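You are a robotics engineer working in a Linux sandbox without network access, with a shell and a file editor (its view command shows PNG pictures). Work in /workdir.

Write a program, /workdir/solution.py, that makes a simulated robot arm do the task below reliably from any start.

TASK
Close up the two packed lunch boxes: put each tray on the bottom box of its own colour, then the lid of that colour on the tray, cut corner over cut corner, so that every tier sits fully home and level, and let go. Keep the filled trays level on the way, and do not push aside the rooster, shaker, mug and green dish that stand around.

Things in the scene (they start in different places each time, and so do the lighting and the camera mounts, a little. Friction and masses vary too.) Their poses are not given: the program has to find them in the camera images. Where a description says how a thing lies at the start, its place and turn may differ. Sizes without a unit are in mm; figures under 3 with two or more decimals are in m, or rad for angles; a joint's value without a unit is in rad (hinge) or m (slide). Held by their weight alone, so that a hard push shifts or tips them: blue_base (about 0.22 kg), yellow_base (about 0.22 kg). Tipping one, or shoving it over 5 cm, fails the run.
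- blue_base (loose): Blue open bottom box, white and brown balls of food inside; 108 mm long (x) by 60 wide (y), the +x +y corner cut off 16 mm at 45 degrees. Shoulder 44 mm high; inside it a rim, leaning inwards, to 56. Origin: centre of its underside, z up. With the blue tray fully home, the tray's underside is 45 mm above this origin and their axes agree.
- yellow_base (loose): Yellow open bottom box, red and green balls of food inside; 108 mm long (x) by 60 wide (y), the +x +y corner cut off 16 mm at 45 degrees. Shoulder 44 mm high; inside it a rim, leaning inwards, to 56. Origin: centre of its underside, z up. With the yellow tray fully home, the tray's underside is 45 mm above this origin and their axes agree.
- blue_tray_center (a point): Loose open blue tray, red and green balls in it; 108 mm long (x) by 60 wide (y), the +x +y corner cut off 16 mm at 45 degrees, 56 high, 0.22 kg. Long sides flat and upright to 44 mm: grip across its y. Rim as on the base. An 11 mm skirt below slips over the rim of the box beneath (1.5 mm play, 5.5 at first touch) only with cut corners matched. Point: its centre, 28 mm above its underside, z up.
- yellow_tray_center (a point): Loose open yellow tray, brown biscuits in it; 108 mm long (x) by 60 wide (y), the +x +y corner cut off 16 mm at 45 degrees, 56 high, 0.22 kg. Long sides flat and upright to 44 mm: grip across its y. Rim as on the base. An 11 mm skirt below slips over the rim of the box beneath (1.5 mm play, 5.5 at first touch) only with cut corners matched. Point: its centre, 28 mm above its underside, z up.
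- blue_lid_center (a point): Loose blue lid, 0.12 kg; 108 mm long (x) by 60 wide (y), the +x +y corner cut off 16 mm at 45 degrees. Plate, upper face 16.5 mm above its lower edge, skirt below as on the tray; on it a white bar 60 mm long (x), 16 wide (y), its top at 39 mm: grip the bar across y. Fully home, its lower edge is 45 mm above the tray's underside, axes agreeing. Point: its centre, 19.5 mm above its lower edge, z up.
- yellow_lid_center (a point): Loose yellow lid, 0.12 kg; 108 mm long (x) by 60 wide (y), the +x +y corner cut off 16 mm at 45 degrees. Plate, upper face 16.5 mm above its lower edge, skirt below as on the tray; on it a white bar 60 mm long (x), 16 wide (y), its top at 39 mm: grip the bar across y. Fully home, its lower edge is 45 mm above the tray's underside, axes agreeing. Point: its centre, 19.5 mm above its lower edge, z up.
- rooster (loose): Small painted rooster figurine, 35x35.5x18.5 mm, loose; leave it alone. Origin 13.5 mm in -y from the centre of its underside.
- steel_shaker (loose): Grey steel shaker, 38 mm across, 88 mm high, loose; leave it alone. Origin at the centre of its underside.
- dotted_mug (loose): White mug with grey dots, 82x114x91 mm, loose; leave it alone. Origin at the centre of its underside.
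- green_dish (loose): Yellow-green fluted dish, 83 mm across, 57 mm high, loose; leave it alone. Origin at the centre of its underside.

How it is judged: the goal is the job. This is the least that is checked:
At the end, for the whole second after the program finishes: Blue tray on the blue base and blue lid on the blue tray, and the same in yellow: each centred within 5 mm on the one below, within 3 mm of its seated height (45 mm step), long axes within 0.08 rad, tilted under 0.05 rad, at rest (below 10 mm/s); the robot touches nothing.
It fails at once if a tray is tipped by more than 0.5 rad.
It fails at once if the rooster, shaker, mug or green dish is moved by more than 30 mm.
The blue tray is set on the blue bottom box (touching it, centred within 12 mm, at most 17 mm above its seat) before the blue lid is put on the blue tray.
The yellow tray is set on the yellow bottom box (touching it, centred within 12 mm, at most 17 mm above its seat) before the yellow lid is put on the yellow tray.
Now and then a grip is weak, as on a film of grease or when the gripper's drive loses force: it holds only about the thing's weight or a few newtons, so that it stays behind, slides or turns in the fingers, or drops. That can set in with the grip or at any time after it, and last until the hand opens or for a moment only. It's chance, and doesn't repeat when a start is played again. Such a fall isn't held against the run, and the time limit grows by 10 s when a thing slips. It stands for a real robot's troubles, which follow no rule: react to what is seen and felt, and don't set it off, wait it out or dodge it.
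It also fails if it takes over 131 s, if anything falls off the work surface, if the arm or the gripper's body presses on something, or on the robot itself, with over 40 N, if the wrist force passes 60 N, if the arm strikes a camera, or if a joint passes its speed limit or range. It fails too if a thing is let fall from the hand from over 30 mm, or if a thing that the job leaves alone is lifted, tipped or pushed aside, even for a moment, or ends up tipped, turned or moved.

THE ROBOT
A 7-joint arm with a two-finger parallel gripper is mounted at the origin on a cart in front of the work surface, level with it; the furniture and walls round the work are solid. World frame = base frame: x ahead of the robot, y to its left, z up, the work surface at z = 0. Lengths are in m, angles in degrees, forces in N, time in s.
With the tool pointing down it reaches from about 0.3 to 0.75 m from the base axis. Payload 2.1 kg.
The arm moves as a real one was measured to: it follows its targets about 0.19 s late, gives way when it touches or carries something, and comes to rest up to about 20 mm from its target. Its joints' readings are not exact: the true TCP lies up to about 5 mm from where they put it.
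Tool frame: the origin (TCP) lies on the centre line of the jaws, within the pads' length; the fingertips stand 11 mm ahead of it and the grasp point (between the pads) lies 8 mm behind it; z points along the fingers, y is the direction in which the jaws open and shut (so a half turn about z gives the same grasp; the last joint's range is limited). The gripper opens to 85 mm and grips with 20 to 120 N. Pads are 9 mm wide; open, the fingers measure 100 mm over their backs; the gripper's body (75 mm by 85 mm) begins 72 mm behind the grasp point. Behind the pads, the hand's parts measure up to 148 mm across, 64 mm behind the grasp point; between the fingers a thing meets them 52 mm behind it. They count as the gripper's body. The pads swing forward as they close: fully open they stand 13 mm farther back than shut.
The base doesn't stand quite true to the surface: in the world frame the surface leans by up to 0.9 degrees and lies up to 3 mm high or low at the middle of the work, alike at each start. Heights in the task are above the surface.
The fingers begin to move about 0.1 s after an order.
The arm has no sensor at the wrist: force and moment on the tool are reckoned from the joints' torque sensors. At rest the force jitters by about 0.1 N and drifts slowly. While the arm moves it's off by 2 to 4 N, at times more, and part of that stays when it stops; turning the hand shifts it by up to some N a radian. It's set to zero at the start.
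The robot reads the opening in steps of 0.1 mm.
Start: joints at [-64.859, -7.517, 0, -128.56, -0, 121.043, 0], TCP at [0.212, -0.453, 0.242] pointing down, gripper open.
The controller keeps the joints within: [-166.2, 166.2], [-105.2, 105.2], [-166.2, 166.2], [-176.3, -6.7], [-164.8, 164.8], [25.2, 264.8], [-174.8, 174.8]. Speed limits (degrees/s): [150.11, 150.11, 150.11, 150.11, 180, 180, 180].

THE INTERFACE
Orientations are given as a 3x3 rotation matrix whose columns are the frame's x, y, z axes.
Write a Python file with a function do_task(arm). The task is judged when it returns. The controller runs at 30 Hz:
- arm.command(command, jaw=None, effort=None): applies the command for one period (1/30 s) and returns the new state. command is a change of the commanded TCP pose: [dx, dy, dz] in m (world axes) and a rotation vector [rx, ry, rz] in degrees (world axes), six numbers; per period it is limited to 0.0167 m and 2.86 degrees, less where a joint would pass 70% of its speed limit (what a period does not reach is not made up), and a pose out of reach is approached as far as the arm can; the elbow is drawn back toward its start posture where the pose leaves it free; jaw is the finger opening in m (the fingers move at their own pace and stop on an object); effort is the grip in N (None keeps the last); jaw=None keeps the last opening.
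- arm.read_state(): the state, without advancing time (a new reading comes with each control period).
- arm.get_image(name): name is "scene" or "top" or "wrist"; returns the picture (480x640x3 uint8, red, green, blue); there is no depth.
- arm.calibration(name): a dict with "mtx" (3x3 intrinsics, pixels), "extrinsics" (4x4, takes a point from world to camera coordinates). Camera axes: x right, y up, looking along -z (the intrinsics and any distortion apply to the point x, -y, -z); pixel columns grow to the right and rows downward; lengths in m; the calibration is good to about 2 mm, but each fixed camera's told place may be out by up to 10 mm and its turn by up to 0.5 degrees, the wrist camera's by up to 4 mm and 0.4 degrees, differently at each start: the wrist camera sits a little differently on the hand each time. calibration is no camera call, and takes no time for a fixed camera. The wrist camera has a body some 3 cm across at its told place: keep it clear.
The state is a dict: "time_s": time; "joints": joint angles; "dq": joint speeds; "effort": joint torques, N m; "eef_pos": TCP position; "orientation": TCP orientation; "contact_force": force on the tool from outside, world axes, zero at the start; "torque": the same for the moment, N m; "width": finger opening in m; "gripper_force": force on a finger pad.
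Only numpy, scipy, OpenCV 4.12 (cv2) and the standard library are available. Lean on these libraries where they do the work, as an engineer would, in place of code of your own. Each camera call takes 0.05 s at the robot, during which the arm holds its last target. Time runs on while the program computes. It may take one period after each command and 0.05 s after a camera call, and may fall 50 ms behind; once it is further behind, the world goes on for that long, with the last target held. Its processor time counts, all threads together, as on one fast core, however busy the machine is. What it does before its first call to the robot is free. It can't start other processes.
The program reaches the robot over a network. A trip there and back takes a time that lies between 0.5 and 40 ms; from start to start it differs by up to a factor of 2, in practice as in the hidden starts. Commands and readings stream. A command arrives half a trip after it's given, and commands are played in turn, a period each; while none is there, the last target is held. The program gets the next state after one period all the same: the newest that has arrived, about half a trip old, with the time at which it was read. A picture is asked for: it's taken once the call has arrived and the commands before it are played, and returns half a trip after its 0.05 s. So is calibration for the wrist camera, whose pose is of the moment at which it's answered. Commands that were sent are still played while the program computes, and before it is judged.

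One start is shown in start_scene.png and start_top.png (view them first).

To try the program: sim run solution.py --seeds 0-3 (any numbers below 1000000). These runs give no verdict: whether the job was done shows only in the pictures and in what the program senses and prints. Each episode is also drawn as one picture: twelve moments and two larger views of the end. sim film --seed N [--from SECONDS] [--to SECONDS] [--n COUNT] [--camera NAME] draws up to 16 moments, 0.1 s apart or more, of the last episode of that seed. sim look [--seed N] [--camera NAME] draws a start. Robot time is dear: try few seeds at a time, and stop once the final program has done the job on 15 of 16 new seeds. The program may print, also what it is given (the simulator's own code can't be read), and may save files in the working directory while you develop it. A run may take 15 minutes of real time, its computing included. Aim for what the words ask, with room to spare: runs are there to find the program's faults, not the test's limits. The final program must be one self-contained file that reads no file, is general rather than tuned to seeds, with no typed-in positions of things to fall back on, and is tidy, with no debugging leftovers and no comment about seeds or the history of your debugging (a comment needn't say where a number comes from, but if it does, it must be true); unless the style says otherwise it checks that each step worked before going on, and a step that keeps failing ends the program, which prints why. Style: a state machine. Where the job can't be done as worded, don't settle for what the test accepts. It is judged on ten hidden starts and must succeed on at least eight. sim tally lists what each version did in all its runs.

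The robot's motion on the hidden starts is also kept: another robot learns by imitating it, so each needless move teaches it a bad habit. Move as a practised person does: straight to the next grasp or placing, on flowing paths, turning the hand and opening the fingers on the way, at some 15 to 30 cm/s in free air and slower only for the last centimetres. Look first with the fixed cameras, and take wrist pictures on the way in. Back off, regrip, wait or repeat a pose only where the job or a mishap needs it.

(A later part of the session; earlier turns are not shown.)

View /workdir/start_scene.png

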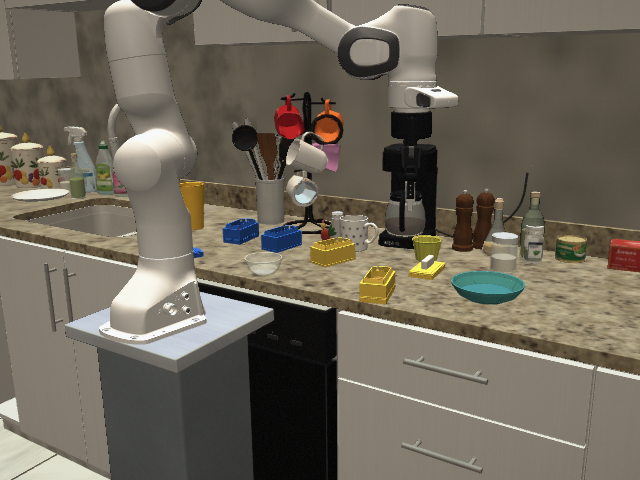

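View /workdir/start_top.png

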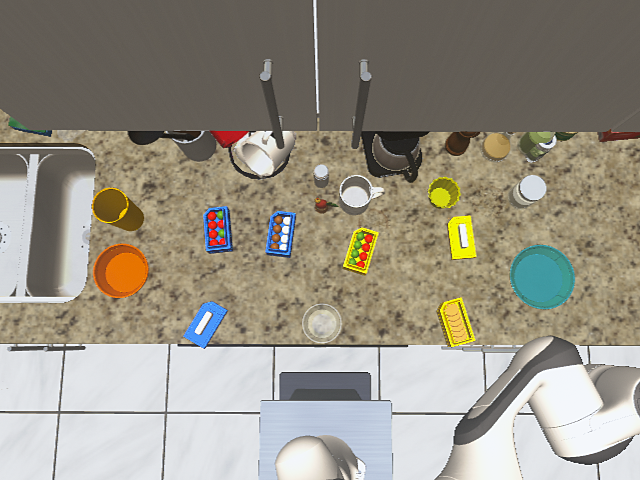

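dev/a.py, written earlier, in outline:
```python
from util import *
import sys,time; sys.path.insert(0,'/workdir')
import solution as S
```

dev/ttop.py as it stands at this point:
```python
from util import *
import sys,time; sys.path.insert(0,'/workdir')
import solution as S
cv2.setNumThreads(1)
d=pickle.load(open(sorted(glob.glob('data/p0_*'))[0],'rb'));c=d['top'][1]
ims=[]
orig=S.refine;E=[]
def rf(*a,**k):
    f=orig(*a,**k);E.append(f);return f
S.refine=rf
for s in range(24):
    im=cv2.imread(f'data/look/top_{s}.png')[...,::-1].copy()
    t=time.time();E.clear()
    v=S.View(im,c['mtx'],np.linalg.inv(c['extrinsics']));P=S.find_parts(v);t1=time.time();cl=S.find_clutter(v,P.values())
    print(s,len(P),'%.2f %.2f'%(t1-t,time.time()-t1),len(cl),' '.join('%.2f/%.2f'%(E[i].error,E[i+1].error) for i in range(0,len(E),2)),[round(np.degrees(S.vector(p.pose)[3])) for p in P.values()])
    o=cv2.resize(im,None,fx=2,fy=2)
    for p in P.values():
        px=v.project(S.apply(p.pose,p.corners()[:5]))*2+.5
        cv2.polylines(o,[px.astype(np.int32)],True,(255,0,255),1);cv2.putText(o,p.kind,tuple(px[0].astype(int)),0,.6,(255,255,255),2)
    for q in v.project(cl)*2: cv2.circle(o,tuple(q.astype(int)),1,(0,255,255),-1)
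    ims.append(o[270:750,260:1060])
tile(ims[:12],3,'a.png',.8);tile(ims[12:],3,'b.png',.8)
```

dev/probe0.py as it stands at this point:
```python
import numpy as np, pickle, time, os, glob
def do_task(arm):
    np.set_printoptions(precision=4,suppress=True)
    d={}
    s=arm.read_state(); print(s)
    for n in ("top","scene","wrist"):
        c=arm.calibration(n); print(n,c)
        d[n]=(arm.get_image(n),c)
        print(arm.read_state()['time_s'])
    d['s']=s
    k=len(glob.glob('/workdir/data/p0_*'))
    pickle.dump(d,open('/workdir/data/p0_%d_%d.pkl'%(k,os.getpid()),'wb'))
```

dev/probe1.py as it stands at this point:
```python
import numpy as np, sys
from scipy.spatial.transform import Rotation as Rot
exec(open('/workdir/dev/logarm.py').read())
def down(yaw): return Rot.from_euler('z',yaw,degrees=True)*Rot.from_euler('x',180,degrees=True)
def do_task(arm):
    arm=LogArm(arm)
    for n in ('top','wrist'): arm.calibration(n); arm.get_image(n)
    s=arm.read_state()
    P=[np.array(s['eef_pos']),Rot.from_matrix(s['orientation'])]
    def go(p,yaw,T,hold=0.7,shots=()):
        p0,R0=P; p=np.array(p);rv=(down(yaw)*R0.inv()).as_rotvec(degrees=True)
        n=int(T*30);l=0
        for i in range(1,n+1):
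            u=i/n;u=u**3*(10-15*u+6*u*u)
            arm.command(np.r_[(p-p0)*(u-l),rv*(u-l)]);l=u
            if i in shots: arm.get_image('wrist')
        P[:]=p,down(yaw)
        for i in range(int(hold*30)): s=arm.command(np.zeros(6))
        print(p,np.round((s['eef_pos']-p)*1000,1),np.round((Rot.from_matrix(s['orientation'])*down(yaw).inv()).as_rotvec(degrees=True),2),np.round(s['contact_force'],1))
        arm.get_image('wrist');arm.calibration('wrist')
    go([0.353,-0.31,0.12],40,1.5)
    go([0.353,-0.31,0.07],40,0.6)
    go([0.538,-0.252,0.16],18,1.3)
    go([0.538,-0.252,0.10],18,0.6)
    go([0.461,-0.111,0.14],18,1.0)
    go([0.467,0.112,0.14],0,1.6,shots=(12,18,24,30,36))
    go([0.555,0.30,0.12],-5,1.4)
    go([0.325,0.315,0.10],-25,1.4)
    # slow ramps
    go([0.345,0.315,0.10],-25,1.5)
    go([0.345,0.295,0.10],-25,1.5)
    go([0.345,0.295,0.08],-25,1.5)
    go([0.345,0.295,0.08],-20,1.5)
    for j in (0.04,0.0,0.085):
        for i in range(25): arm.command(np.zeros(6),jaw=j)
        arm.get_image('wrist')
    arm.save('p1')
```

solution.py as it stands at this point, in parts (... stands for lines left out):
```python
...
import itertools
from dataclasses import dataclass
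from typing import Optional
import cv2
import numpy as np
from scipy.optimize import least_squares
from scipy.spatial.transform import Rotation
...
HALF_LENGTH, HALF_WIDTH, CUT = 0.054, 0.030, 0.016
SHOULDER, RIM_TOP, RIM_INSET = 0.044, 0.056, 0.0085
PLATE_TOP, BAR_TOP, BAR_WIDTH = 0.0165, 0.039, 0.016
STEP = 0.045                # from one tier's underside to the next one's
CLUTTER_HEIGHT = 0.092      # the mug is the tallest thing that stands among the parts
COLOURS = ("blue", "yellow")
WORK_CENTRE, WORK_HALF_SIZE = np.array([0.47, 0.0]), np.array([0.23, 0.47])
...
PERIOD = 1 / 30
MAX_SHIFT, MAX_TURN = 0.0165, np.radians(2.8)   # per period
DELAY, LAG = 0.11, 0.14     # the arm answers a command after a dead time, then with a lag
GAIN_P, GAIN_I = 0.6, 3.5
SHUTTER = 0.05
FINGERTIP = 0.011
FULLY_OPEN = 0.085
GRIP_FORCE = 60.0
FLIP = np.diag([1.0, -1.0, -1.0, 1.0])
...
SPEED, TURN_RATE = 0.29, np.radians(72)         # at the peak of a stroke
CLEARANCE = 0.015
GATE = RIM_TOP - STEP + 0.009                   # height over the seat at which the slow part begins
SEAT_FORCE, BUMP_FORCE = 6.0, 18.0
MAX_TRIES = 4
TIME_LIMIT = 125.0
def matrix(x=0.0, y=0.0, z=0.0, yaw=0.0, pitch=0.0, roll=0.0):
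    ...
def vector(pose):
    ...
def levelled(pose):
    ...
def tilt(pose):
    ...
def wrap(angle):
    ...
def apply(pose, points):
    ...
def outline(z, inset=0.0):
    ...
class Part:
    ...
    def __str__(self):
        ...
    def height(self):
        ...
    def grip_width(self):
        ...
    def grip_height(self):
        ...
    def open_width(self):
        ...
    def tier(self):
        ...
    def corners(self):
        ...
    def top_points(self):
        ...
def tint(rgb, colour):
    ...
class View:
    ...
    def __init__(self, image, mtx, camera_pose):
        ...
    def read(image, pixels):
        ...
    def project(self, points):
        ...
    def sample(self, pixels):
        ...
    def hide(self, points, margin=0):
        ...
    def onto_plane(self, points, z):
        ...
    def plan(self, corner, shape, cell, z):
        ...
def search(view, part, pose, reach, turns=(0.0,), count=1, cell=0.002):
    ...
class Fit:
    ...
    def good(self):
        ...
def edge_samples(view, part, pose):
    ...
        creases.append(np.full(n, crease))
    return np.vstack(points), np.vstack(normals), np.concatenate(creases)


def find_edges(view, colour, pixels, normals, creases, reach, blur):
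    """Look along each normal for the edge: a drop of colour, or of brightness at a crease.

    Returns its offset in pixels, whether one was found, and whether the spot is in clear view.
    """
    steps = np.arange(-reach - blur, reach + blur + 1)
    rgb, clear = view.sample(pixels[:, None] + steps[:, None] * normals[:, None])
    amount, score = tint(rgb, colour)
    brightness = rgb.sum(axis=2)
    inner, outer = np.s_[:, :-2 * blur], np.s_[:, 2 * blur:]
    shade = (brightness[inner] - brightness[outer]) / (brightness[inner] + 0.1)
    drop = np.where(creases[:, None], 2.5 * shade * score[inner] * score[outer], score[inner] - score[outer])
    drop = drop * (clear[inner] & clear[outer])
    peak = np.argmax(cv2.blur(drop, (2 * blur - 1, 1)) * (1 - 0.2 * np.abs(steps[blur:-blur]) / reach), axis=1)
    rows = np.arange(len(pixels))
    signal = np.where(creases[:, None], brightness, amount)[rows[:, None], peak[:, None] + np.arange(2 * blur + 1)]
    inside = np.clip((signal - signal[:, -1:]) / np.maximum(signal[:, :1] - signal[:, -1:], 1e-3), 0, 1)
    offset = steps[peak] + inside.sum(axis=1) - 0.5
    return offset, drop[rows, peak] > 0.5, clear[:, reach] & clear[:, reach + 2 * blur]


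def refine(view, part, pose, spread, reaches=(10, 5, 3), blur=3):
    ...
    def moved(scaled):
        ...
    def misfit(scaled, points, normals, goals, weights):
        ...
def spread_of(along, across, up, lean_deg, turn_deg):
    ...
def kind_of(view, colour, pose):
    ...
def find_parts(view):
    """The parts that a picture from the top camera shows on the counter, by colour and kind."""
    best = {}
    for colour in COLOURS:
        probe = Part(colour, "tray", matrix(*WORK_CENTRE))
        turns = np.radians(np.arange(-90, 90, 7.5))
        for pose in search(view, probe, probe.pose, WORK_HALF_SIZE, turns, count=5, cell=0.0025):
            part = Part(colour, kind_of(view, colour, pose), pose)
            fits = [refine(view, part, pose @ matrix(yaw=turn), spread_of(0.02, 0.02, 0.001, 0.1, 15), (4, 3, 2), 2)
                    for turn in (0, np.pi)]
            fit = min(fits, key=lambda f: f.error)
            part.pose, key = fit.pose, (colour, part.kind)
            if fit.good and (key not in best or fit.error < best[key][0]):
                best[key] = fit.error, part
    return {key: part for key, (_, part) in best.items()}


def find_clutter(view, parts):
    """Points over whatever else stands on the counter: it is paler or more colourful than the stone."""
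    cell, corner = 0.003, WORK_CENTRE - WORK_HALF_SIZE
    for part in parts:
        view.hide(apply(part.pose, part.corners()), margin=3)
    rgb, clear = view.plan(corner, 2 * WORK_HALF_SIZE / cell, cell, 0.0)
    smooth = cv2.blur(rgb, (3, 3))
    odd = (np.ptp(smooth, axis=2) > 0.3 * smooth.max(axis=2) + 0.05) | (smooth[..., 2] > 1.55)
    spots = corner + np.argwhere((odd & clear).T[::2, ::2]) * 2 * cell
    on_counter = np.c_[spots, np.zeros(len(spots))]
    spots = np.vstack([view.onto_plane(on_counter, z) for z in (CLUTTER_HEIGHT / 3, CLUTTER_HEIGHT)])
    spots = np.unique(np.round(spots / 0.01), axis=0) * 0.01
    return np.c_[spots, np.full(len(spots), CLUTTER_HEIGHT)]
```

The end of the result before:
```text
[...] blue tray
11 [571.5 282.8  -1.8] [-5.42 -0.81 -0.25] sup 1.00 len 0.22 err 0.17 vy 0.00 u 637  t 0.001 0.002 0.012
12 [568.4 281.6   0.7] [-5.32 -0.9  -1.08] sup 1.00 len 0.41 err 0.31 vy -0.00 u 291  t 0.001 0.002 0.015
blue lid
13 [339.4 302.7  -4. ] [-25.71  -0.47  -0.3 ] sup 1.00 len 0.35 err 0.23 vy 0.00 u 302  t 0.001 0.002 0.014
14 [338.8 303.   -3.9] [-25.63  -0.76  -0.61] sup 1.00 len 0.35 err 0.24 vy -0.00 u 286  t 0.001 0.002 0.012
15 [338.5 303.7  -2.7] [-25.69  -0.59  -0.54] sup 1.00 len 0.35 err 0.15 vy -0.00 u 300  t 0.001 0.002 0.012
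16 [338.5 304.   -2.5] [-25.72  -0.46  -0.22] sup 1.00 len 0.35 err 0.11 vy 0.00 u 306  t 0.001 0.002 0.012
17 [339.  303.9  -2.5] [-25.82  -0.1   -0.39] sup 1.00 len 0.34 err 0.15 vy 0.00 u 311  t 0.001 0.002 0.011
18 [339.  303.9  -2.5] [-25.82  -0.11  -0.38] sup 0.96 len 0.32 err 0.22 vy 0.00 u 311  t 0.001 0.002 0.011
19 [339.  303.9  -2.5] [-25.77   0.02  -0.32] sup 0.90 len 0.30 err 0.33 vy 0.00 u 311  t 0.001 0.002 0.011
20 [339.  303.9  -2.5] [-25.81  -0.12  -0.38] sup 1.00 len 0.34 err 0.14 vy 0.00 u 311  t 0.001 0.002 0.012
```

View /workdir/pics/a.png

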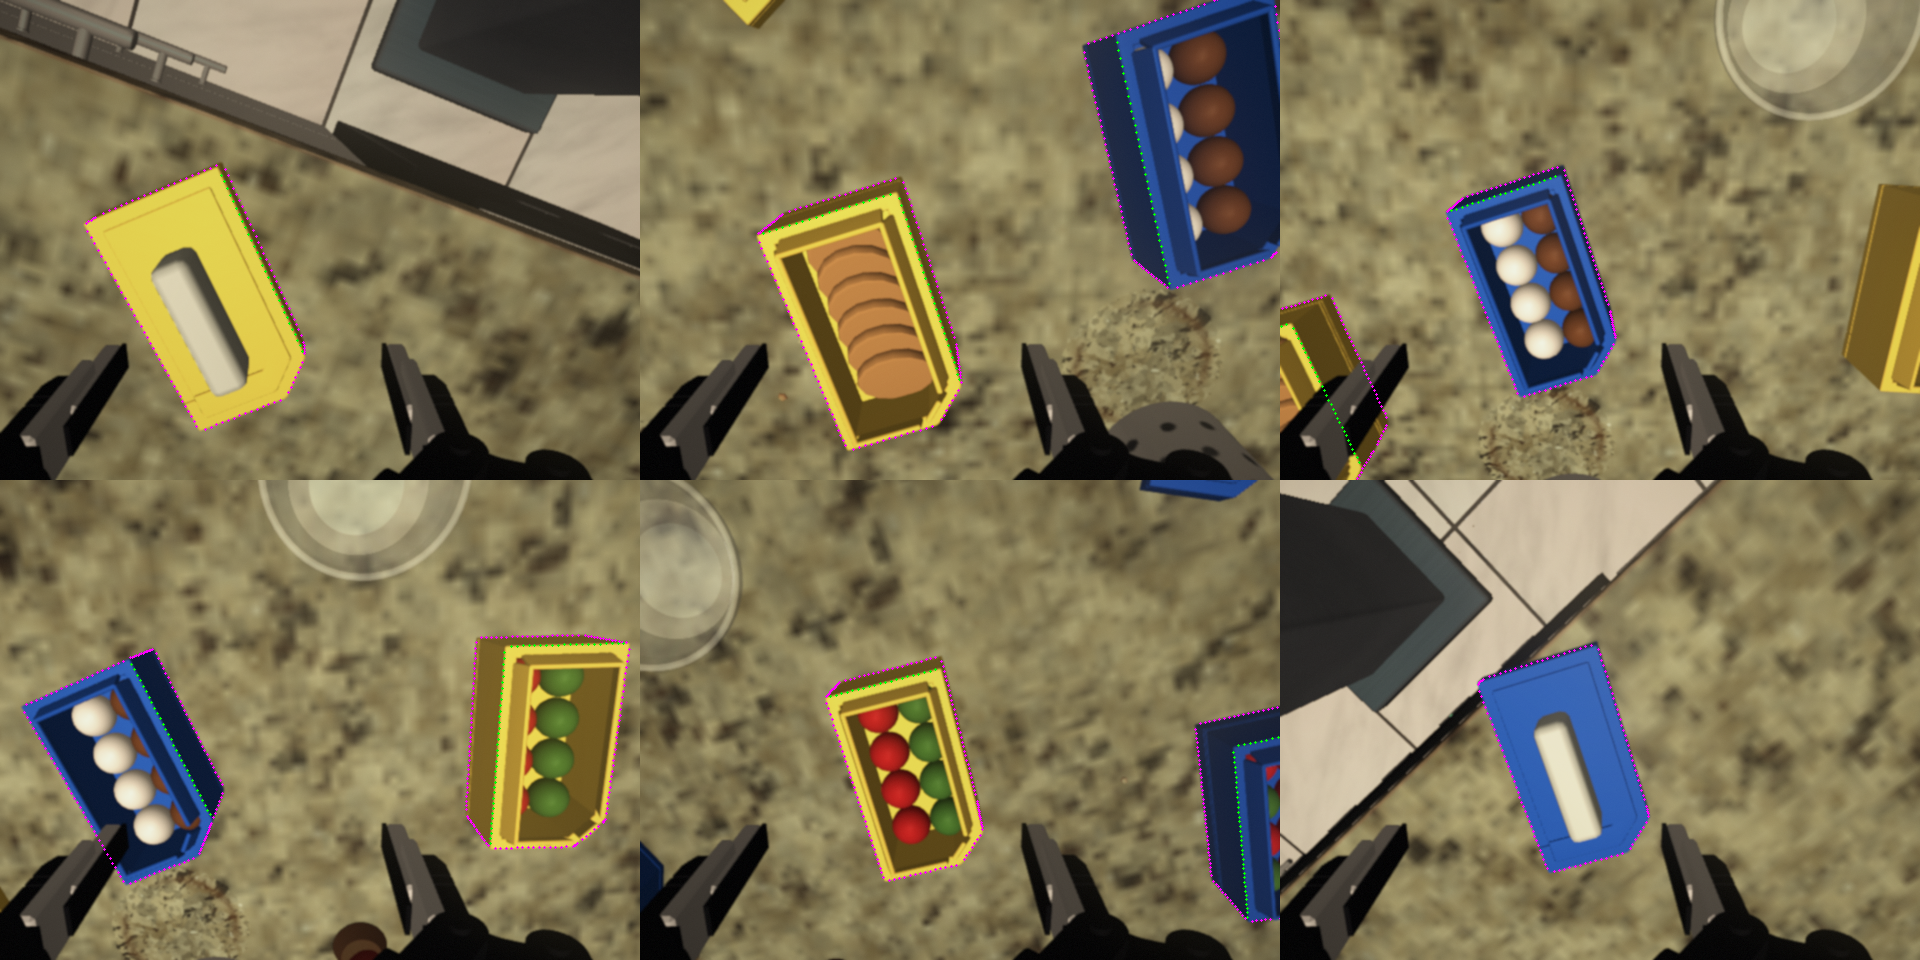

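```bash
cd /workdir; python3 - <<'E'
s=open('solution.py').read()
s=s.replace('''            fits = [refine(view, part, pose @ matrix(yaw=turn), spread_of(0.02, 0.02, 0.001, 0.1, 15), (4, 3, 2), 2)
                    for turn in (0, np.pi)]
            fit = min(fits, key=lambda f: f.error)
            part.pose, key = fit.pose, (colour, part.kind)
''','''            spread = spread_of(0.02, 0.02, 0.03, 0.1, 15)
            fit = min((refine(view, part, pose @ matrix(yaw=turn), spread, (4, 3, 2), blur=2) for turn in (0, np.pi)),
                      key=lambda f: f.error)
            part.pose = matrix(*view.onto_plane(fit.pose[None, :3, 3], 0.0)[0], yaw=vector(fit.pose)[3])
            key = colour, part.kind
''')
s=s.replace('''    odd = (np.ptp(smooth, axis=2) > 0.3 * smooth.max(axis=2) + 0.05) | (smooth[..., 2] > 1.55)
    spots = corner + np.argwhere((odd & clear).T[::2, ::2]) * 2 * cell
''','''    odd = clear & ((np.ptp(smooth, axis=2) > 0.3 * smooth.max(axis=2) + 0.05) | (smooth[..., 2] > 1.42))
    _, blobs = cv2.connectedComponents(odd.astype(np.uint8))
    odd &= ~np.isin(blobs, blobs[:, :12])       # the floor in front of the counter
    spots = corner + np.argwhere(odd.T[::2, ::2]) * 2 * cell
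''')
s=s.replace('''    Returns its offset in pixels, whether one was found, and whether the spot is in clear view.
''','''    Returns its offset in pixels, whether one was found, and whether one could show there at all:
    it cannot where the view is blocked or the same colour lies behind.
''')
s=s.replace('''    return offset, drop[rows, peak] > 0.5, clear[:, reach] & clear[:, reach + 2 * blur]
''','''    sides = [reach, reach + 2 * blur]
    return offset, drop[rows, peak] > 0.5, clear[:, sides].all(axis=1) & (score[:, sides].min(axis=1) < 0.5)
''')
s+='''

# -------------------------------------------------------------------- motion

_PHASE = np.linspace(0, 1, 301)
_PACE = 0.5 - 0.5 * np.cos(np.pi * np.minimum(1, 3 * np.minimum(_PHASE, 1 - _PHASE)))
_PROGRESS = np.cumsum(_PACE) / _PACE.sum()
PEAK = 1.5      # a stroke's top speed over its mean


def ease(phase):
    """A stroke's progress: it speeds up, cruises and slows down for a third of its time each."""
    return np.interp(phase, _PHASE, _PROGRESS)


def duration_of(change):
    distance, turn = np.linalg.norm(change[:3]), np.linalg.norm(change[3:])
    return max(0.3, np.sqrt(4.7 * distance), np.sqrt(1.2 * turn), PEAK * distance / SPEED, PEAK * turn / TURN_RATE)


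def sideways(change):
    """How far a change of pose vector moves the ends of a part across the counter."""
    return np.linalg.norm(change[..., :2], axis=-1) + HALF_LENGTH * np.abs(change[..., 3])


class Hand:
    """Makes the hand follow a path that is a sum of smooth strokes, and takes wrist pictures."""

    def __init__(self, arm):
        self.arm = arm
        self.history = []       # time, pose vector, force
        self.note(arm.read_state())
        calibration = arm.calibration("wrist")
        self.mtx = calibration["mtx"]
        self.mount = np.linalg.inv(self.pose) @ np.linalg.inv(calibration["extrinsics"])
        self.origin, self.sent = self.at.copy(), self.at.copy()
        self.strokes = []       # start, duration, change of pose vector
        self.trim = np.zeros(6)
        self.jaw = FULLY_OPEN

    def note(self, state):
        tool = np.eye(4)
        tool[:3, :3], tool[:3, 3] = state["orientation"], state["eef_pos"]
        self.state, self.time, self.width = state, state["time_s"], state["width"]
        self.pose = tool @ FLIP
        self.at = vector(self.pose)
        if self.history:
            last_yaw = self.history[-1][1][3]
            self.at[3] = last_yaw + wrap(self.at[3] - last_yaw)
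        self.history = self.history[-29:] + [(self.time, self.at, np.asarray(state["contact_force"]))]

    def force(self, readings=2):
        return np.mean([force for _, _, force in self.history[-readings:]], axis=0)

    @property
    def goal(self):
        return self.origin + sum(change for _, _, change in self.strokes)

    @property
    def time_left(self):
        return max((start + duration for start, duration, _ in self.strokes), default=0.0) - self.time

    def path(self, times):
        times = np.asarray(times)[..., None]
        return sum((ease((times - start) / duration) * change for start, duration, change in self.strokes),
                   self.origin + 0 * times)

    def stroke(self, change, duration=None, wait=0.0):
        self.strokes.append((self.time + DELAY + wait, duration or duration_of(change), change))

    def change_to(self, pose):
        change = vector(pose) - self.goal
        change[3] = wrap(change[3])
        return change

    def steer(self, pose, duration=None):
        """Bend the path so that it ends at `pose`."""
        self.stroke(self.change_to(pose), duration)

    def brake(self, duration=0.2):
        """Replace the path by the last third of a stroke that has its present speed."""
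        now = self.time + DELAY
        before, here = self.path([now - 0.01, now])
        change = (here - before) / 0.01 * 3 * duration / PEAK
        self.origin, self.strokes = here - ease(2 / 3) * change, [(now - 2 * duration, 3 * duration, change)]

    def stay(self):
        """End the path where the hand is."""
        self.origin, self.strokes = self.at.copy(), []

    def travel(self, pose, obstacles, footprint, hang, leave, enter):
        """Go to `pose` on one arc: up, across and down, overlapping as far as is safe.

        What moves reaches `footprint` to the sides of the TCP and `hang` below it. The TCP gets
        up to `leave` before it moves across, and stays above `enter` until it is over the goal.
        """
        start, across = self.goal, self.change_to(pose)
        across[3] = vector(pose)[3] - start[3]      # never through the last joint's end stop
        across[2] = 0.0
        duration, phase = duration_of(across), np.linspace(0, 1, 40)
        way = ease(phase)[:, None] * across
        track = start + way
        offset = (obstacles[:, :2] - track[:, None, :2]) @ [1, 1j] * np.exp(-1j * track[:, 3:4])
        under = (np.abs(offset.real) < footprint[0]) & (np.abs(offset.imag) < footprint[1])
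        floor = np.where(under, obstacles[:, 2] + hang + CLEARANCE, 0.0).max(axis=1, initial=max(leave, enter) * 0)
        floor = np.maximum(floor, np.maximum(leave * (sideways(way) < 0.05), enter * (sideways(across - way) < 0.05)))
        floor[(sideways(way) < 0.003) | (sideways(across - way) < 0.003)] = 0.0
        cruise = max(floor.max(), enter, pose[2, 3]) + 0.002

        def vertical(dz):
            return np.array([0, 0, dz, 0, 0, 0])

        def heights(waits):
            return self.path(self.time + DELAY + waits)[..., 2]

        waits = np.arange(0, duration + 2, 0.02)[:, None]
        rise = vertical(cruise - start[2])
        rise_time = duration_of(rise) if rise[2] > 0 else duration
        self.stroke(rise, rise_time)
        set_off = waits[np.argmax((heights(waits + phase * duration) >= floor).all(axis=1)), 0]
        self.stroke(across, duration, set_off)
        descent, moments = vertical(pose[2, 3] - cruise), set_off + phase * duration
        lowered = heights(moments) + descent[2] * ease((moments - waits) / duration_of(descent))
        clear = (lowered >= floor).all(axis=1) & (waits[:, 0] >= (0.8 * rise_time if rise[2] > 0 else 0))
        self.stroke(descent, wait=waits[np.argmax(clear), 0])

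    def tick(self, lead=0.0):
        """One control period: lead the path by the arm's lag, and correct by what the joints read."""
        now, ahead = self.time, self.time + DELAY + lead
        due, before, after = self.path([now, ahead - PERIOD, ahead + PERIOD])
        limit = np.r_[[0.01] * 3, [0.05] * 3]
        error = np.clip(due - self.at, -limit, limit)
        self.trim = np.clip(self.trim + GAIN_I * PERIOD * error, -3 * limit, 3 * limit)
        wanted = (before + after) / 2 + LAG * (after - before) / (2 * PERIOD) + GAIN_P * error + self.trim
        step = wanted - self.sent
        step[:3] /= max(1, np.linalg.norm(step[:3]) / MAX_SHIFT)
        step[3:] /= max(1, np.linalg.norm(step[3:]) / MAX_TURN)
        turn = Rotation.from_euler("ZYX", self.sent[3:] + step[3:]) * Rotation.from_euler("ZYX", self.sent[3:]).inv()
        self.sent += step
        self.note(self.arm.command(np.r_[step[:3], turn.as_rotvec(degrees=True)], jaw=self.jaw, effort=GRIP_FORCE))
        self.origin = self.origin + sum(c for start, duration, c in self.strokes if start + duration < now)
        self.strokes = [(start, duration, c) for start, duration, c in self.strokes if start + duration >= now]

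    def look(self):
        """A wrist picture with the fingers masked, and the hand's pose when it was taken."""
        self.tick(lead=PERIOD)      # the target stands still while the picture is taken
        image = self.arm.get_image("wrist")
        self.note(self.arm.read_state())
        times, vectors, _ = zip(*self.history)
        pose = matrix(*(np.interp(self.time - SHUTTER, times, column) for column in np.transpose(vectors)))
        view = View(image, self.mtx, pose @ self.mount)
        for side in (-1, 1):
            inner, outer = side * (self.width / 2 - 0.004), side * (self.width / 2 + 0.014)
            finger = itertools.product((-0.012, 0.012), (inner, outer), (-FINGERTIP, 0.07))
            view.hide(apply(pose, np.array(list(finger))))
        return view, pose


# ------------------------------------------------------------- state machine

class Mishap(Exception):
    """A step went wrong; `state` deals with it."""

    def __init__(self, state, what):
        super().__init__(what)
        self.state = state


class GiveUp(Exception):
    """The job cannot go on."""


class Job:
    """Each state is a method that returns the next state.

        survey -> choose -> reach -> grasp -> carry -> seat -> release -> choose ... -> finish

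    A part that is lost or not where expected leads to `relocate` and from there to `reach`.
    A part that jams leads back to `carry`, one that is not home when let go to `reach`.
    """

    def __init__(self, arm):
        self.arm, self.hand = arm, Hand(arm)
        self.home = self.hand.pose
        self.parts, self.clutter, self.queue = {}, None, []
        self.part = self.target = None      # what is being moved, and what it goes on
        self.grip = None                    # the hand's pose on the part, as planned
        self.held = None                    # the part's pose in the hand, while it is held
        self.leave = 0.0                    # TCP height at which the hand is free to move across

    def run(self):
        state = self.survey
        try:
            while state is not None:
                try:
                    state = state()
                except Mishap as mishap:
                    print(f"{self.hand.time:.1f} s: {self.part} {mishap}")
                    self.hand.brake()
                    self.part.tries += 1
                    if self.part.tries > MAX_TRIES:
                        raise GiveUp(f"the {self.part} failed {self.part.tries} times") from mishap
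                    state = mishap.state
        except GiveUp as reason:
            print(f"Stopped: {reason}.")

    # Helpers

    def follow(self, until, timeout=6.0):
        """Move on until the condition holds, minding the grip and the force. False on a timeout."""
        hand, end = self.hand, self.hand.time + timeout
        while not until():
            if hand.time > TIME_LIMIT:
                raise GiveUp("time is up")
            if hand.time > end:
                return False
            hand.tick()
            if self.held is not None and hand.width < self.part.grip_width / 2:
                self.part.pose, self.held = hand.pose @ self.held, None
                raise Mishap(self.relocate, "slipped out of the fingers")
            if np.linalg.norm(hand.force() - hand.force(30)) > BUMP_FORCE:
                hand.stay()
                raise Mishap(self.relocate if self.held is None else self.lift_off, "met something on the way")
        return True

    def to_go(self):
        return sideways(self.hand.goal - self.hand.at)

    def obstacles(self):
        return np.vstack([self.clutter] + [p.top_points() for p in self.parts.values() if p is not self.part])

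    def track(self, view, part, lean_deg=0.5):
        """Update a standing part's pose from a wrist picture. False if it does not show there."""
        spread = spread_of(0.01, 0.01, 0.002 if part.seen_close else 0.01, lean_deg, 4)
        fit = refine(view, part, part.pose, spread) if part.seen_close else None
        if fit is None or not fit.good:
            starts = search(view, part, part.pose, 0.03) or [part.pose]
            fit = refine(view, part, starts[0], spread)
        if not fit.good:
            return False
        if not any(p.seen_close for p in self.parts.values()):
            self.align_survey(fit.pose[:2, 3] - part.pose[:2, 3])
        part.pose, part.seen_close = fit.pose, True
        return True

    def align_survey(self, shift):
        """Take the top camera's offset, as the first wrist picture shows it, out of all that it saw."""
        self.clutter[:, :2] += shift
        for part in self.parts.values():
            part.pose = matrix(*shift) @ part.pose

    def track_held(self, view, hand_pose):
        """Update the part's pose in the hand from a wrist picture. False if it does not show there."""
        expected, spread = hand_pose @ self.held, spread_of(0.01, 0.005, 0.01, 3, 2)
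        fit = refine(view, self.part, expected, spread, (12, 4))
        if fit.support < 0.8 or not fit.good:
            slid = [expected @ matrix(z=-drop, pitch=pitch) for drop in (0, 0.012) for pitch in (-0.2, 0, 0.2)]
            fit = max([fit] + [refine(view, self.part, p, 3 * spread, (24, 8, 3)) for p in slid],
                      key=lambda f: f.length * f.support)
        if fit.good:
            self.held = np.linalg.inv(hand_pose) @ fit.pose
        view.hide(apply(hand_pose @ self.held, self.part.corners()), margin=4)
        return fit.good

    def grasp_pose(self):
        pose = self.part.pose
        return (pose if tilt(pose) > 0.04 else levelled(pose)) @ self.grip

    def seat_pose(self, height=0.0):
        """The hand's pose that holds the part level at this height over its seat."""
        return levelled(self.target.pose) @ matrix(z=STEP + height) @ np.linalg.inv(self.held)

    def over_seat(self):
        return self.hand.at[2] - self.seat_pose()[2, 3]

    def route_length(self, order):
        """The hand's way through an order of moves, with the climbs over the other stack."""
        here, length, tiers = self.hand.at[:2], 0.0, dict.fromkeys(COLOURS, 0)
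        for part in order:
            source = part.pose[:2, 3]
            goal = self.parts[part.colour, "base"].pose[:2, 3]
            other = COLOURS[1 - COLOURS.index(part.colour)]
            passed = np.linspace(source, goal, 20) - self.parts[other, "base"].pose[:2, 3]
            length += np.linalg.norm(source - here) + np.linalg.norm(goal - source)
            length += 2 * STEP * tiers[other] * (np.linalg.norm(passed, axis=1).min() < 2 * HALF_LENGTH)
            here = goal
            tiers[part.colour] += 1
        return length

    # States

    def survey(self):
        """Find everything with the top camera and settle the order of the four moves."""
        calibration = self.arm.calibration("top")
        for _ in range(3):
            view = View(self.arm.get_image("top"), calibration["mtx"], np.linalg.inv(calibration["extrinsics"]))
            self.parts = find_parts(view)
            if len(self.parts) == 6:
                break
        else:
            raise GiveUp("the top camera shows only: " + ", ".join(map(str, self.parts.values())))
        self.clutter = find_clutter(view, self.parts.values())
        self.queue = min(([self.parts[colour, "lid" if colour in colours[:i] else "tray"]
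                           for i, colour in enumerate(colours)]
                          for colours in sorted(set(itertools.permutations(2 * COLOURS)))), key=self.route_length)
        self.hand.tick()
        return self.choose

    def choose(self):
        if not self.queue:
            return self.finish
        self.part = self.queue.pop(0)
        self.target = self.parts[self.part.colour, "base" if self.part.kind == "tray" else "tray"]
        return self.reach

    def reach(self):
        """Bring the open fingers round the part, correcting from two pictures on the way in."""
        hand, part = self.hand, self.part
        yaws = np.array([vector(part.pose)[3], vector(self.target.pose)[3]])
        half_turn = min((0.0, np.pi), key=lambda turn: np.abs(wrap(yaws + turn)).max())
        self.grip = matrix(z=part.grip_height, yaw=half_turn)
        top = part.top_points()[:, 2].max() + FINGERTIP
        hand.travel(self.grasp_pose(), self.obstacles(), (0.03, 0.07), FINGERTIP, self.leave, top + 0.035)
        self.follow(lambda: hand.at[2] > self.leave or self.to_go() < 0.08)
        hand.jaw = part.open_width
        seen = False
        for cue in (lambda: self.to_go() < 0.08, lambda: self.to_go() < 0.012 and hand.at[2] < top + 0.04):
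            self.follow(cue)
            if self.track(hand.look()[0], part):
                seen = True
                hand.steer(self.grasp_pose())
        if not seen:
            raise Mishap(self.relocate, "is not where it was seen")
        if not self.follow(lambda: hand.at[2] < hand.goal[2] + 0.006 and self.to_go() < 0.004, 2.5):
            raise Mishap(self.relocate, "could not be reached")
        return self.grasp

    def grasp(self):
        hand, part = self.hand, self.part
        hand.jaw = 0.0
        gripped = self.follow(lambda: hand.state["gripper_force"] > GRIP_FORCE / 2, 0.8)
        if abs(hand.width - part.grip_width) > 0.004:
            raise Mishap(self.relocate, f"was missed: the fingers stand {1000 * hand.width:.0f} mm apart")
        self.held, part.below = np.linalg.inv(hand.pose) @ part.pose, None
        self.leave = hand.at[2] + 0.02
        return self.carry

    def carry(self):
        """Take the part to just over its seat, watching both it and the seat on the way."""
        hand = self.hand
        hand.travel(self.seat_pose(GATE), self.obstacles(), (HALF_LENGTH + 0.02, 0.06), -self.held[2, 3],
                    self.leave, self.seat_pose(GATE + 0.028)[2, 3])
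        cues = (lambda: hand.at[2] > self.leave,
                lambda: self.to_go() < 0.11,
                lambda: self.to_go() < 0.015,
                lambda: self.to_go() < 0.005 and self.over_seat() < GATE + 0.016)
        seen = False
        for cue in cues:
            self.follow(cue)
            view, pose = hand.look()
            in_hand = self.track_held(view, pose)
            if self.to_go() < 0.12:
                seen |= self.track(view, self.target)
            hand.steer(self.seat_pose(GATE))
        if not (seen and in_hand):
            raise Mishap(self.lift_off, "and its seat do not both show in the wrist picture")
        return self.seat

    def seat(self):
        """Lower the skirt over the rim until the part bears on the shoulder."""
        hand = self.hand
        self.follow(lambda: self.to_go() < 0.002, 1.0)
        free, trim = hand.force(10)[2], hand.trim[2]
        hand.steer(self.seat_pose(-0.003), 0.75)

        def stopped():
            push = hand.force()[2] - free
            return push > (SEAT_FORCE if self.over_seat() < 0.003 else 2.5 * SEAT_FORCE) or hand.time_left < -0.3

        self.follow(stopped)
        hand.stay()
        hand.trim[2] = max(trim, hand.trim[2])
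        if self.over_seat() > 0.005:
            raise Mishap(self.lift_off, f"stuck {1000 * self.over_seat():.0f} mm over its seat")
        return self.release

    def release(self):
        """Let go, and see that the part sits home and level."""
        hand, part = self.hand, self.part
        part.pose, part.below, self.held = hand.pose @ self.held, self.target, None
        self.leave = part.pose[2, 3] + part.height + FINGERTIP + 0.008
        hand.jaw = part.open_width
        self.follow(lambda: hand.width > part.grip_width + 0.008, 1.0)
        fit = refine(hand.look()[0], part, part.pose, spread_of(0.005, 0.005, 0.005, 2, 2))
        if not fit.good:
            raise Mishap(self.relocate, "does not show where it was let go")
        part.pose = fit.pose
        off = vector(np.linalg.inv(levelled(self.target.pose)) @ part.pose) - [0, 0, STEP, 0, 0, 0]
        if np.hypot(*off[:2]) > 0.008 or off[2] > 0.004 or abs(off[3]) > 0.08 or tilt(part.pose) > 0.06:
            raise Mishap(self.reach, "is not home")
        return self.choose

    def finish(self):
        hand = self.hand
        hand.steer(matrix(z=self.leave + 0.015 - hand.goal[2]) @ matrix(*hand.goal))
        self.follow(lambda: hand.time_left < 0)
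        print(f"Both lunch boxes are closed after {hand.time:.1f} s.")

    def lift_off(self):
        """Raise the part clear of what it met, for another try at the seat."""
        self.leave = self.hand.goal[2] + 0.02
        return self.carry

    def relocate(self):
        raise GiveUp("todo")


def do_task(arm):
    Job(arm).run()
'''
open('solution.py','w').write(s)
E
cat > dev/mk.py <<'E'
# builds dev/run.py = solution + logging
import sys
s=open('/workdir/solution.py').read().replace('def do_task(arm)','def _do_task(arm)')
s+=open('/workdir/dev/logarm.py').read()+open('/workdir/dev/hooks.py').read()
for f in sys.argv[1:]: s+=open(f).read()
open('/workdir/dev/run.py','w').write(s)
E
cat > dev/hooks.py <<'E'

_A=[None];_J=[None]
def _f(v): return '[%.1f %.1f %.1f | %.2f %.2f %.2f]'%(*(v[:3]*1000),*np.degrees(v[3:]))
def _wrap_state(n):
    o=getattr(Job,n)
    def w(self):
        _J[0]=self;h=self.hand
        _A[0].note('state',n,h.time,str(self.part))
        if n=='release': _A[0].note('txt',h.time,'%s over_seat %.1f F %s'%(self.part,self.over_seat()*1000,np.round(h.force()-h.force(30),1)))
        try: return o(self)
        finally:
            if n=='release':
                off=vector(np.linalg.inv(levelled(self.target.pose))@self.part.pose)
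                print('%.1f'%h.time,self.part,'rel',_f(off),_A[0].seat)
            if n=='seat' and self.held is not None: _A[0].seat='over %.1f dF %s held %s'%(self.over_seat()*1000,np.round(h.force()-h.force(30),1),_f(vector(self.held)))
    w.__name__=n;setattr(Job,n,w)
for _n in ('survey','choose','reach','grasp','carry','seat','release','finish','lift_off','relocate','set_down','resurvey'):
    if hasattr(Job,_n): _wrap_state(_n)
_tick=Hand.tick
def _t(self,*a,**k):
    _tick(self,*a,**k);_A[0].note('ref',self.time,self.path(self.time),self.at.copy(),self.sent.copy())
Hand.tick=_t
_refine=refine
def refine(view,part,pose,*a,**k):
    f=_refine(view,part,pose,*a,**k);_A[0].note('fit',str(part),pose,f.pose,f.support,f.length,f.error,view.projection,part.corners());return f
def do_task(arm):
    _A[0]=LogArm(arm);_A[0].seat=''
    try: _do_task(_A[0])
    finally: _A[0].save('run')
E
python3 dev/ttop.py | cut -c1-170; python3 dev/mk.py
```

View /workdir/pics/b.png

```text
0 6 0.32 0.01 322 0.28/0.41 0.16/0.34 0.25/0.44 1.30/1.20 1.25/1.35 0.25/0.36 0.28/0.42 0.15/0.28 1.34/1.34 1.24/1.30 [-21, 7, 27, 8, 14, -31]
1 6 0.37 0.01 239 0.33/0.41 0.27/0.39 0.24/0.36 1.32/1.41 1.31/1.22 0.26/0.42 0.16/0.33 0.20/0.55 1.48/1.55 1.14/1.19 [18, -5, -25, 43, -4, 17]
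2 6 0.33 0.01 309 0.26/0.41 0.18/0.36 0.28/0.45 1.46/1.48 1.28/1.39 0.25/0.42 0.31/0.31 0.18/0.34 1.28/1.24 1.36/1.49 [4, -16, 34, 0, 163, -19]
3 6 0.26 0.01 302 0.25/0.40 0.15/0.33 0.20/0.36 1.34/1.47 1.40/1.28 0.27/0.61 0.18/0.35 0.19/0.38 1.09/1.15 1.24/1.37 [3, -5, -20, -40, -14, 35]
4 6 0.31 0.01 290 0.37/0.90 0.35/0.49 0.33/0.48 1.34/1.25 1.31/1.38 0.12/0.25 0.31/0.44 0.25/0.39 1.19/1.14 1.20/1.23 [-6, -16, 30, -12, 3, 10]
5 6 0.27 0.01 343 0.43/0.67 0.31/0.47 0.33/0.33 1.29/1.33 1.27/1.41 0.27/0.44 0.18/0.36 0.19/0.31 1.24/1.25 1.43/1.52 [-2, -2, 171, 3, -18, 14]
6 6 0.33 0.01 294 0.21/0.38 0.16/0.38 0.45/0.56 1.45/1.46 1.46/1.36 0.18/0.25 0.30/0.46 0.24/0.51 1.50/1.61 1.37/1.27 [-36, -7, -21, -9, 16, 10]
7 6 0.30 0.01 286 0.20/0.31 0.22/0.53 0.10/0.29 1.27/1.49 1.32/1.25 0.09/0.32 0.31/0.42 0.27/0.87 1.14/1.18 1.38/1.31 [-11, -5, 23, 13, -40, -17]
8 6 0.29 0.01 304 0.21/0.42 0.29/0.32 0.33/0.48 1.40/1.48 1.31/1.20 0.28/0.39 0.20/0.38 0.16/0.31 1.34/1.46 1.40/1.37 [12, -25, -25, -4, 32, -45]
9 6 0.33 0.01 339 0.26/0.67 0.24/0.35 0.18/0.32 1.45/1.30 1.31/1.47 0.11/0.30 0.16/0.31 0.32/0.45 1.35/1.39 1.22/1.32 [-41, 10, -28, 15, -29, 30]
10 6 0.33 0.01 339 0.16/0.37 0.20/0.49 0.29/0.45 1.33/1.36 1.32/1.27 0.20/0.32 0.20/0.71 0.29/0.46 1.18/1.19 1.25/1.33 [-14, -2, -19, 14, -13, 5]
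11 6 0.42 0.01 283 0.12/0.31 0.28/0.41 0.26/0.40 1.29/1.17 1.25/1.34 0.23/0.39 0.23/0.40 0.18/0.32 1.26/1.26 1.09/1.07 [-21, 17, 16, -17, -15, 19]
12 6 0.32 0.01 316 0.14/0.33 0.21/0.44 0.26/0.36 1.28/1.16 1.30/1.36 0.22/0.39 0.21/0.33 0.20/0.33 1.43/1.51 1.27/1.09 [-30, -1, -15, -18, 21, -42]
13 6 0.33 0.01 291 0.37/0.49 0.40/0.49 0.17/0.30 1.23/1.20 1.31/1.43 0.24/0.40 0.36/0.47 0.18/0.73 1.27/1.34 1.42/1.49 [-2, -10, -33, -20, 10, -17]
14 6 0.34 0.01 304 0.33/0.43 0.20/0.40 0.17/0.31 1.31/1.40 1.31/1.22 0.15/0.34 0.29/0.41 0.35/0.46 1.31/1.21 1.34/1.46 [14, -7, 13, 7, 9, 20]
15 6 0.33 0.01 271 0.14/0.32 0.21/0.36 0.46/0.56 1.21/1.39 1.45/1.29 0.22/0.33 0.29/0.46 0.21/0.36 1.34/1.34 1.25/1.19 [-19, 0, 5, -7, 18, -11]
16 6 0.31 0.01 312 0.43/0.95 0.20/0.35 0.28/0.43 1.38/1.26 1.52/1.62 0.26/0.46 0.26/0.29 0.40/0.52 1.20/1.34 1.44/1.50 [-15, -7, 11, 44, 13, -32]
17 6 0.29 0.01 229 0.20/0.39 0.57/0.64 0.43/0.56 1.39/1.39 1.13/1.02 0.24/0.56 0.43/0.48 0.43/0.54 1.45/1.49 1.18/1.21 [2, -28, -6, -21, 5, 30]
18 6 0.33 0.01 340 0.35/0.45 0.17/0.36 0.23/0.42 1.39/1.18 1.49/1.50 0.49/0.77 0.21/0.36 0.23/0.41 1.21/1.29 1.23/1.17 [22, -17, 15, -21, 2, 37]
19 6 0.32 0.01 311 0.31/0.61 0.33/0.52 0.27/0.34 1.48/1.23 1.44/1.49 0.29/0.55 0.40/0.70 0.23/0.40 1.55/1.29 1.43/1.51 [-12, -7, -18, 2, -34, 24]
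20 6 0.30 0.01 333 0.12/0.30 0.12/0.27 0.32/0.47 1.29/1.40 1.34/1.23 0.18/0.33 0.36/0.48 0.15/0.29 1.46/1.52 1.30/1.30 [1, -24, 22, 19, 11, 6]
21 6 0.33 0.01 307 0.25/0.44 0.28/0.51 0.20/0.39 1.37/1.42 1.42/1.36 0.22/0.36 0.16/0.29 0.31/0.43 1.37/1.36 1.49/1.40 [-19, 26, -21, -14, -18, 6]
22 6 0.32 0.01 372 0.34/0.50 0.27/0.41 0.24/0.45 1.21/1.32 1.32/1.45 0.23/0.37 0.26/0.42 0.24/0.57 1.40/1.37 1.10/1.14 [-3, 5, -7, 11, 7, 2]
23 6 0.37 0.01 332 0.19/0.50 0.26/0.43 0.20/0.40 1.36/1.40 1.39/1.33 0.19/0.27 0.15/0.35 0.22/0.40 1.27/1.48 1.43/1.52 [-24, -18, 7, -14, 34, -32]
```

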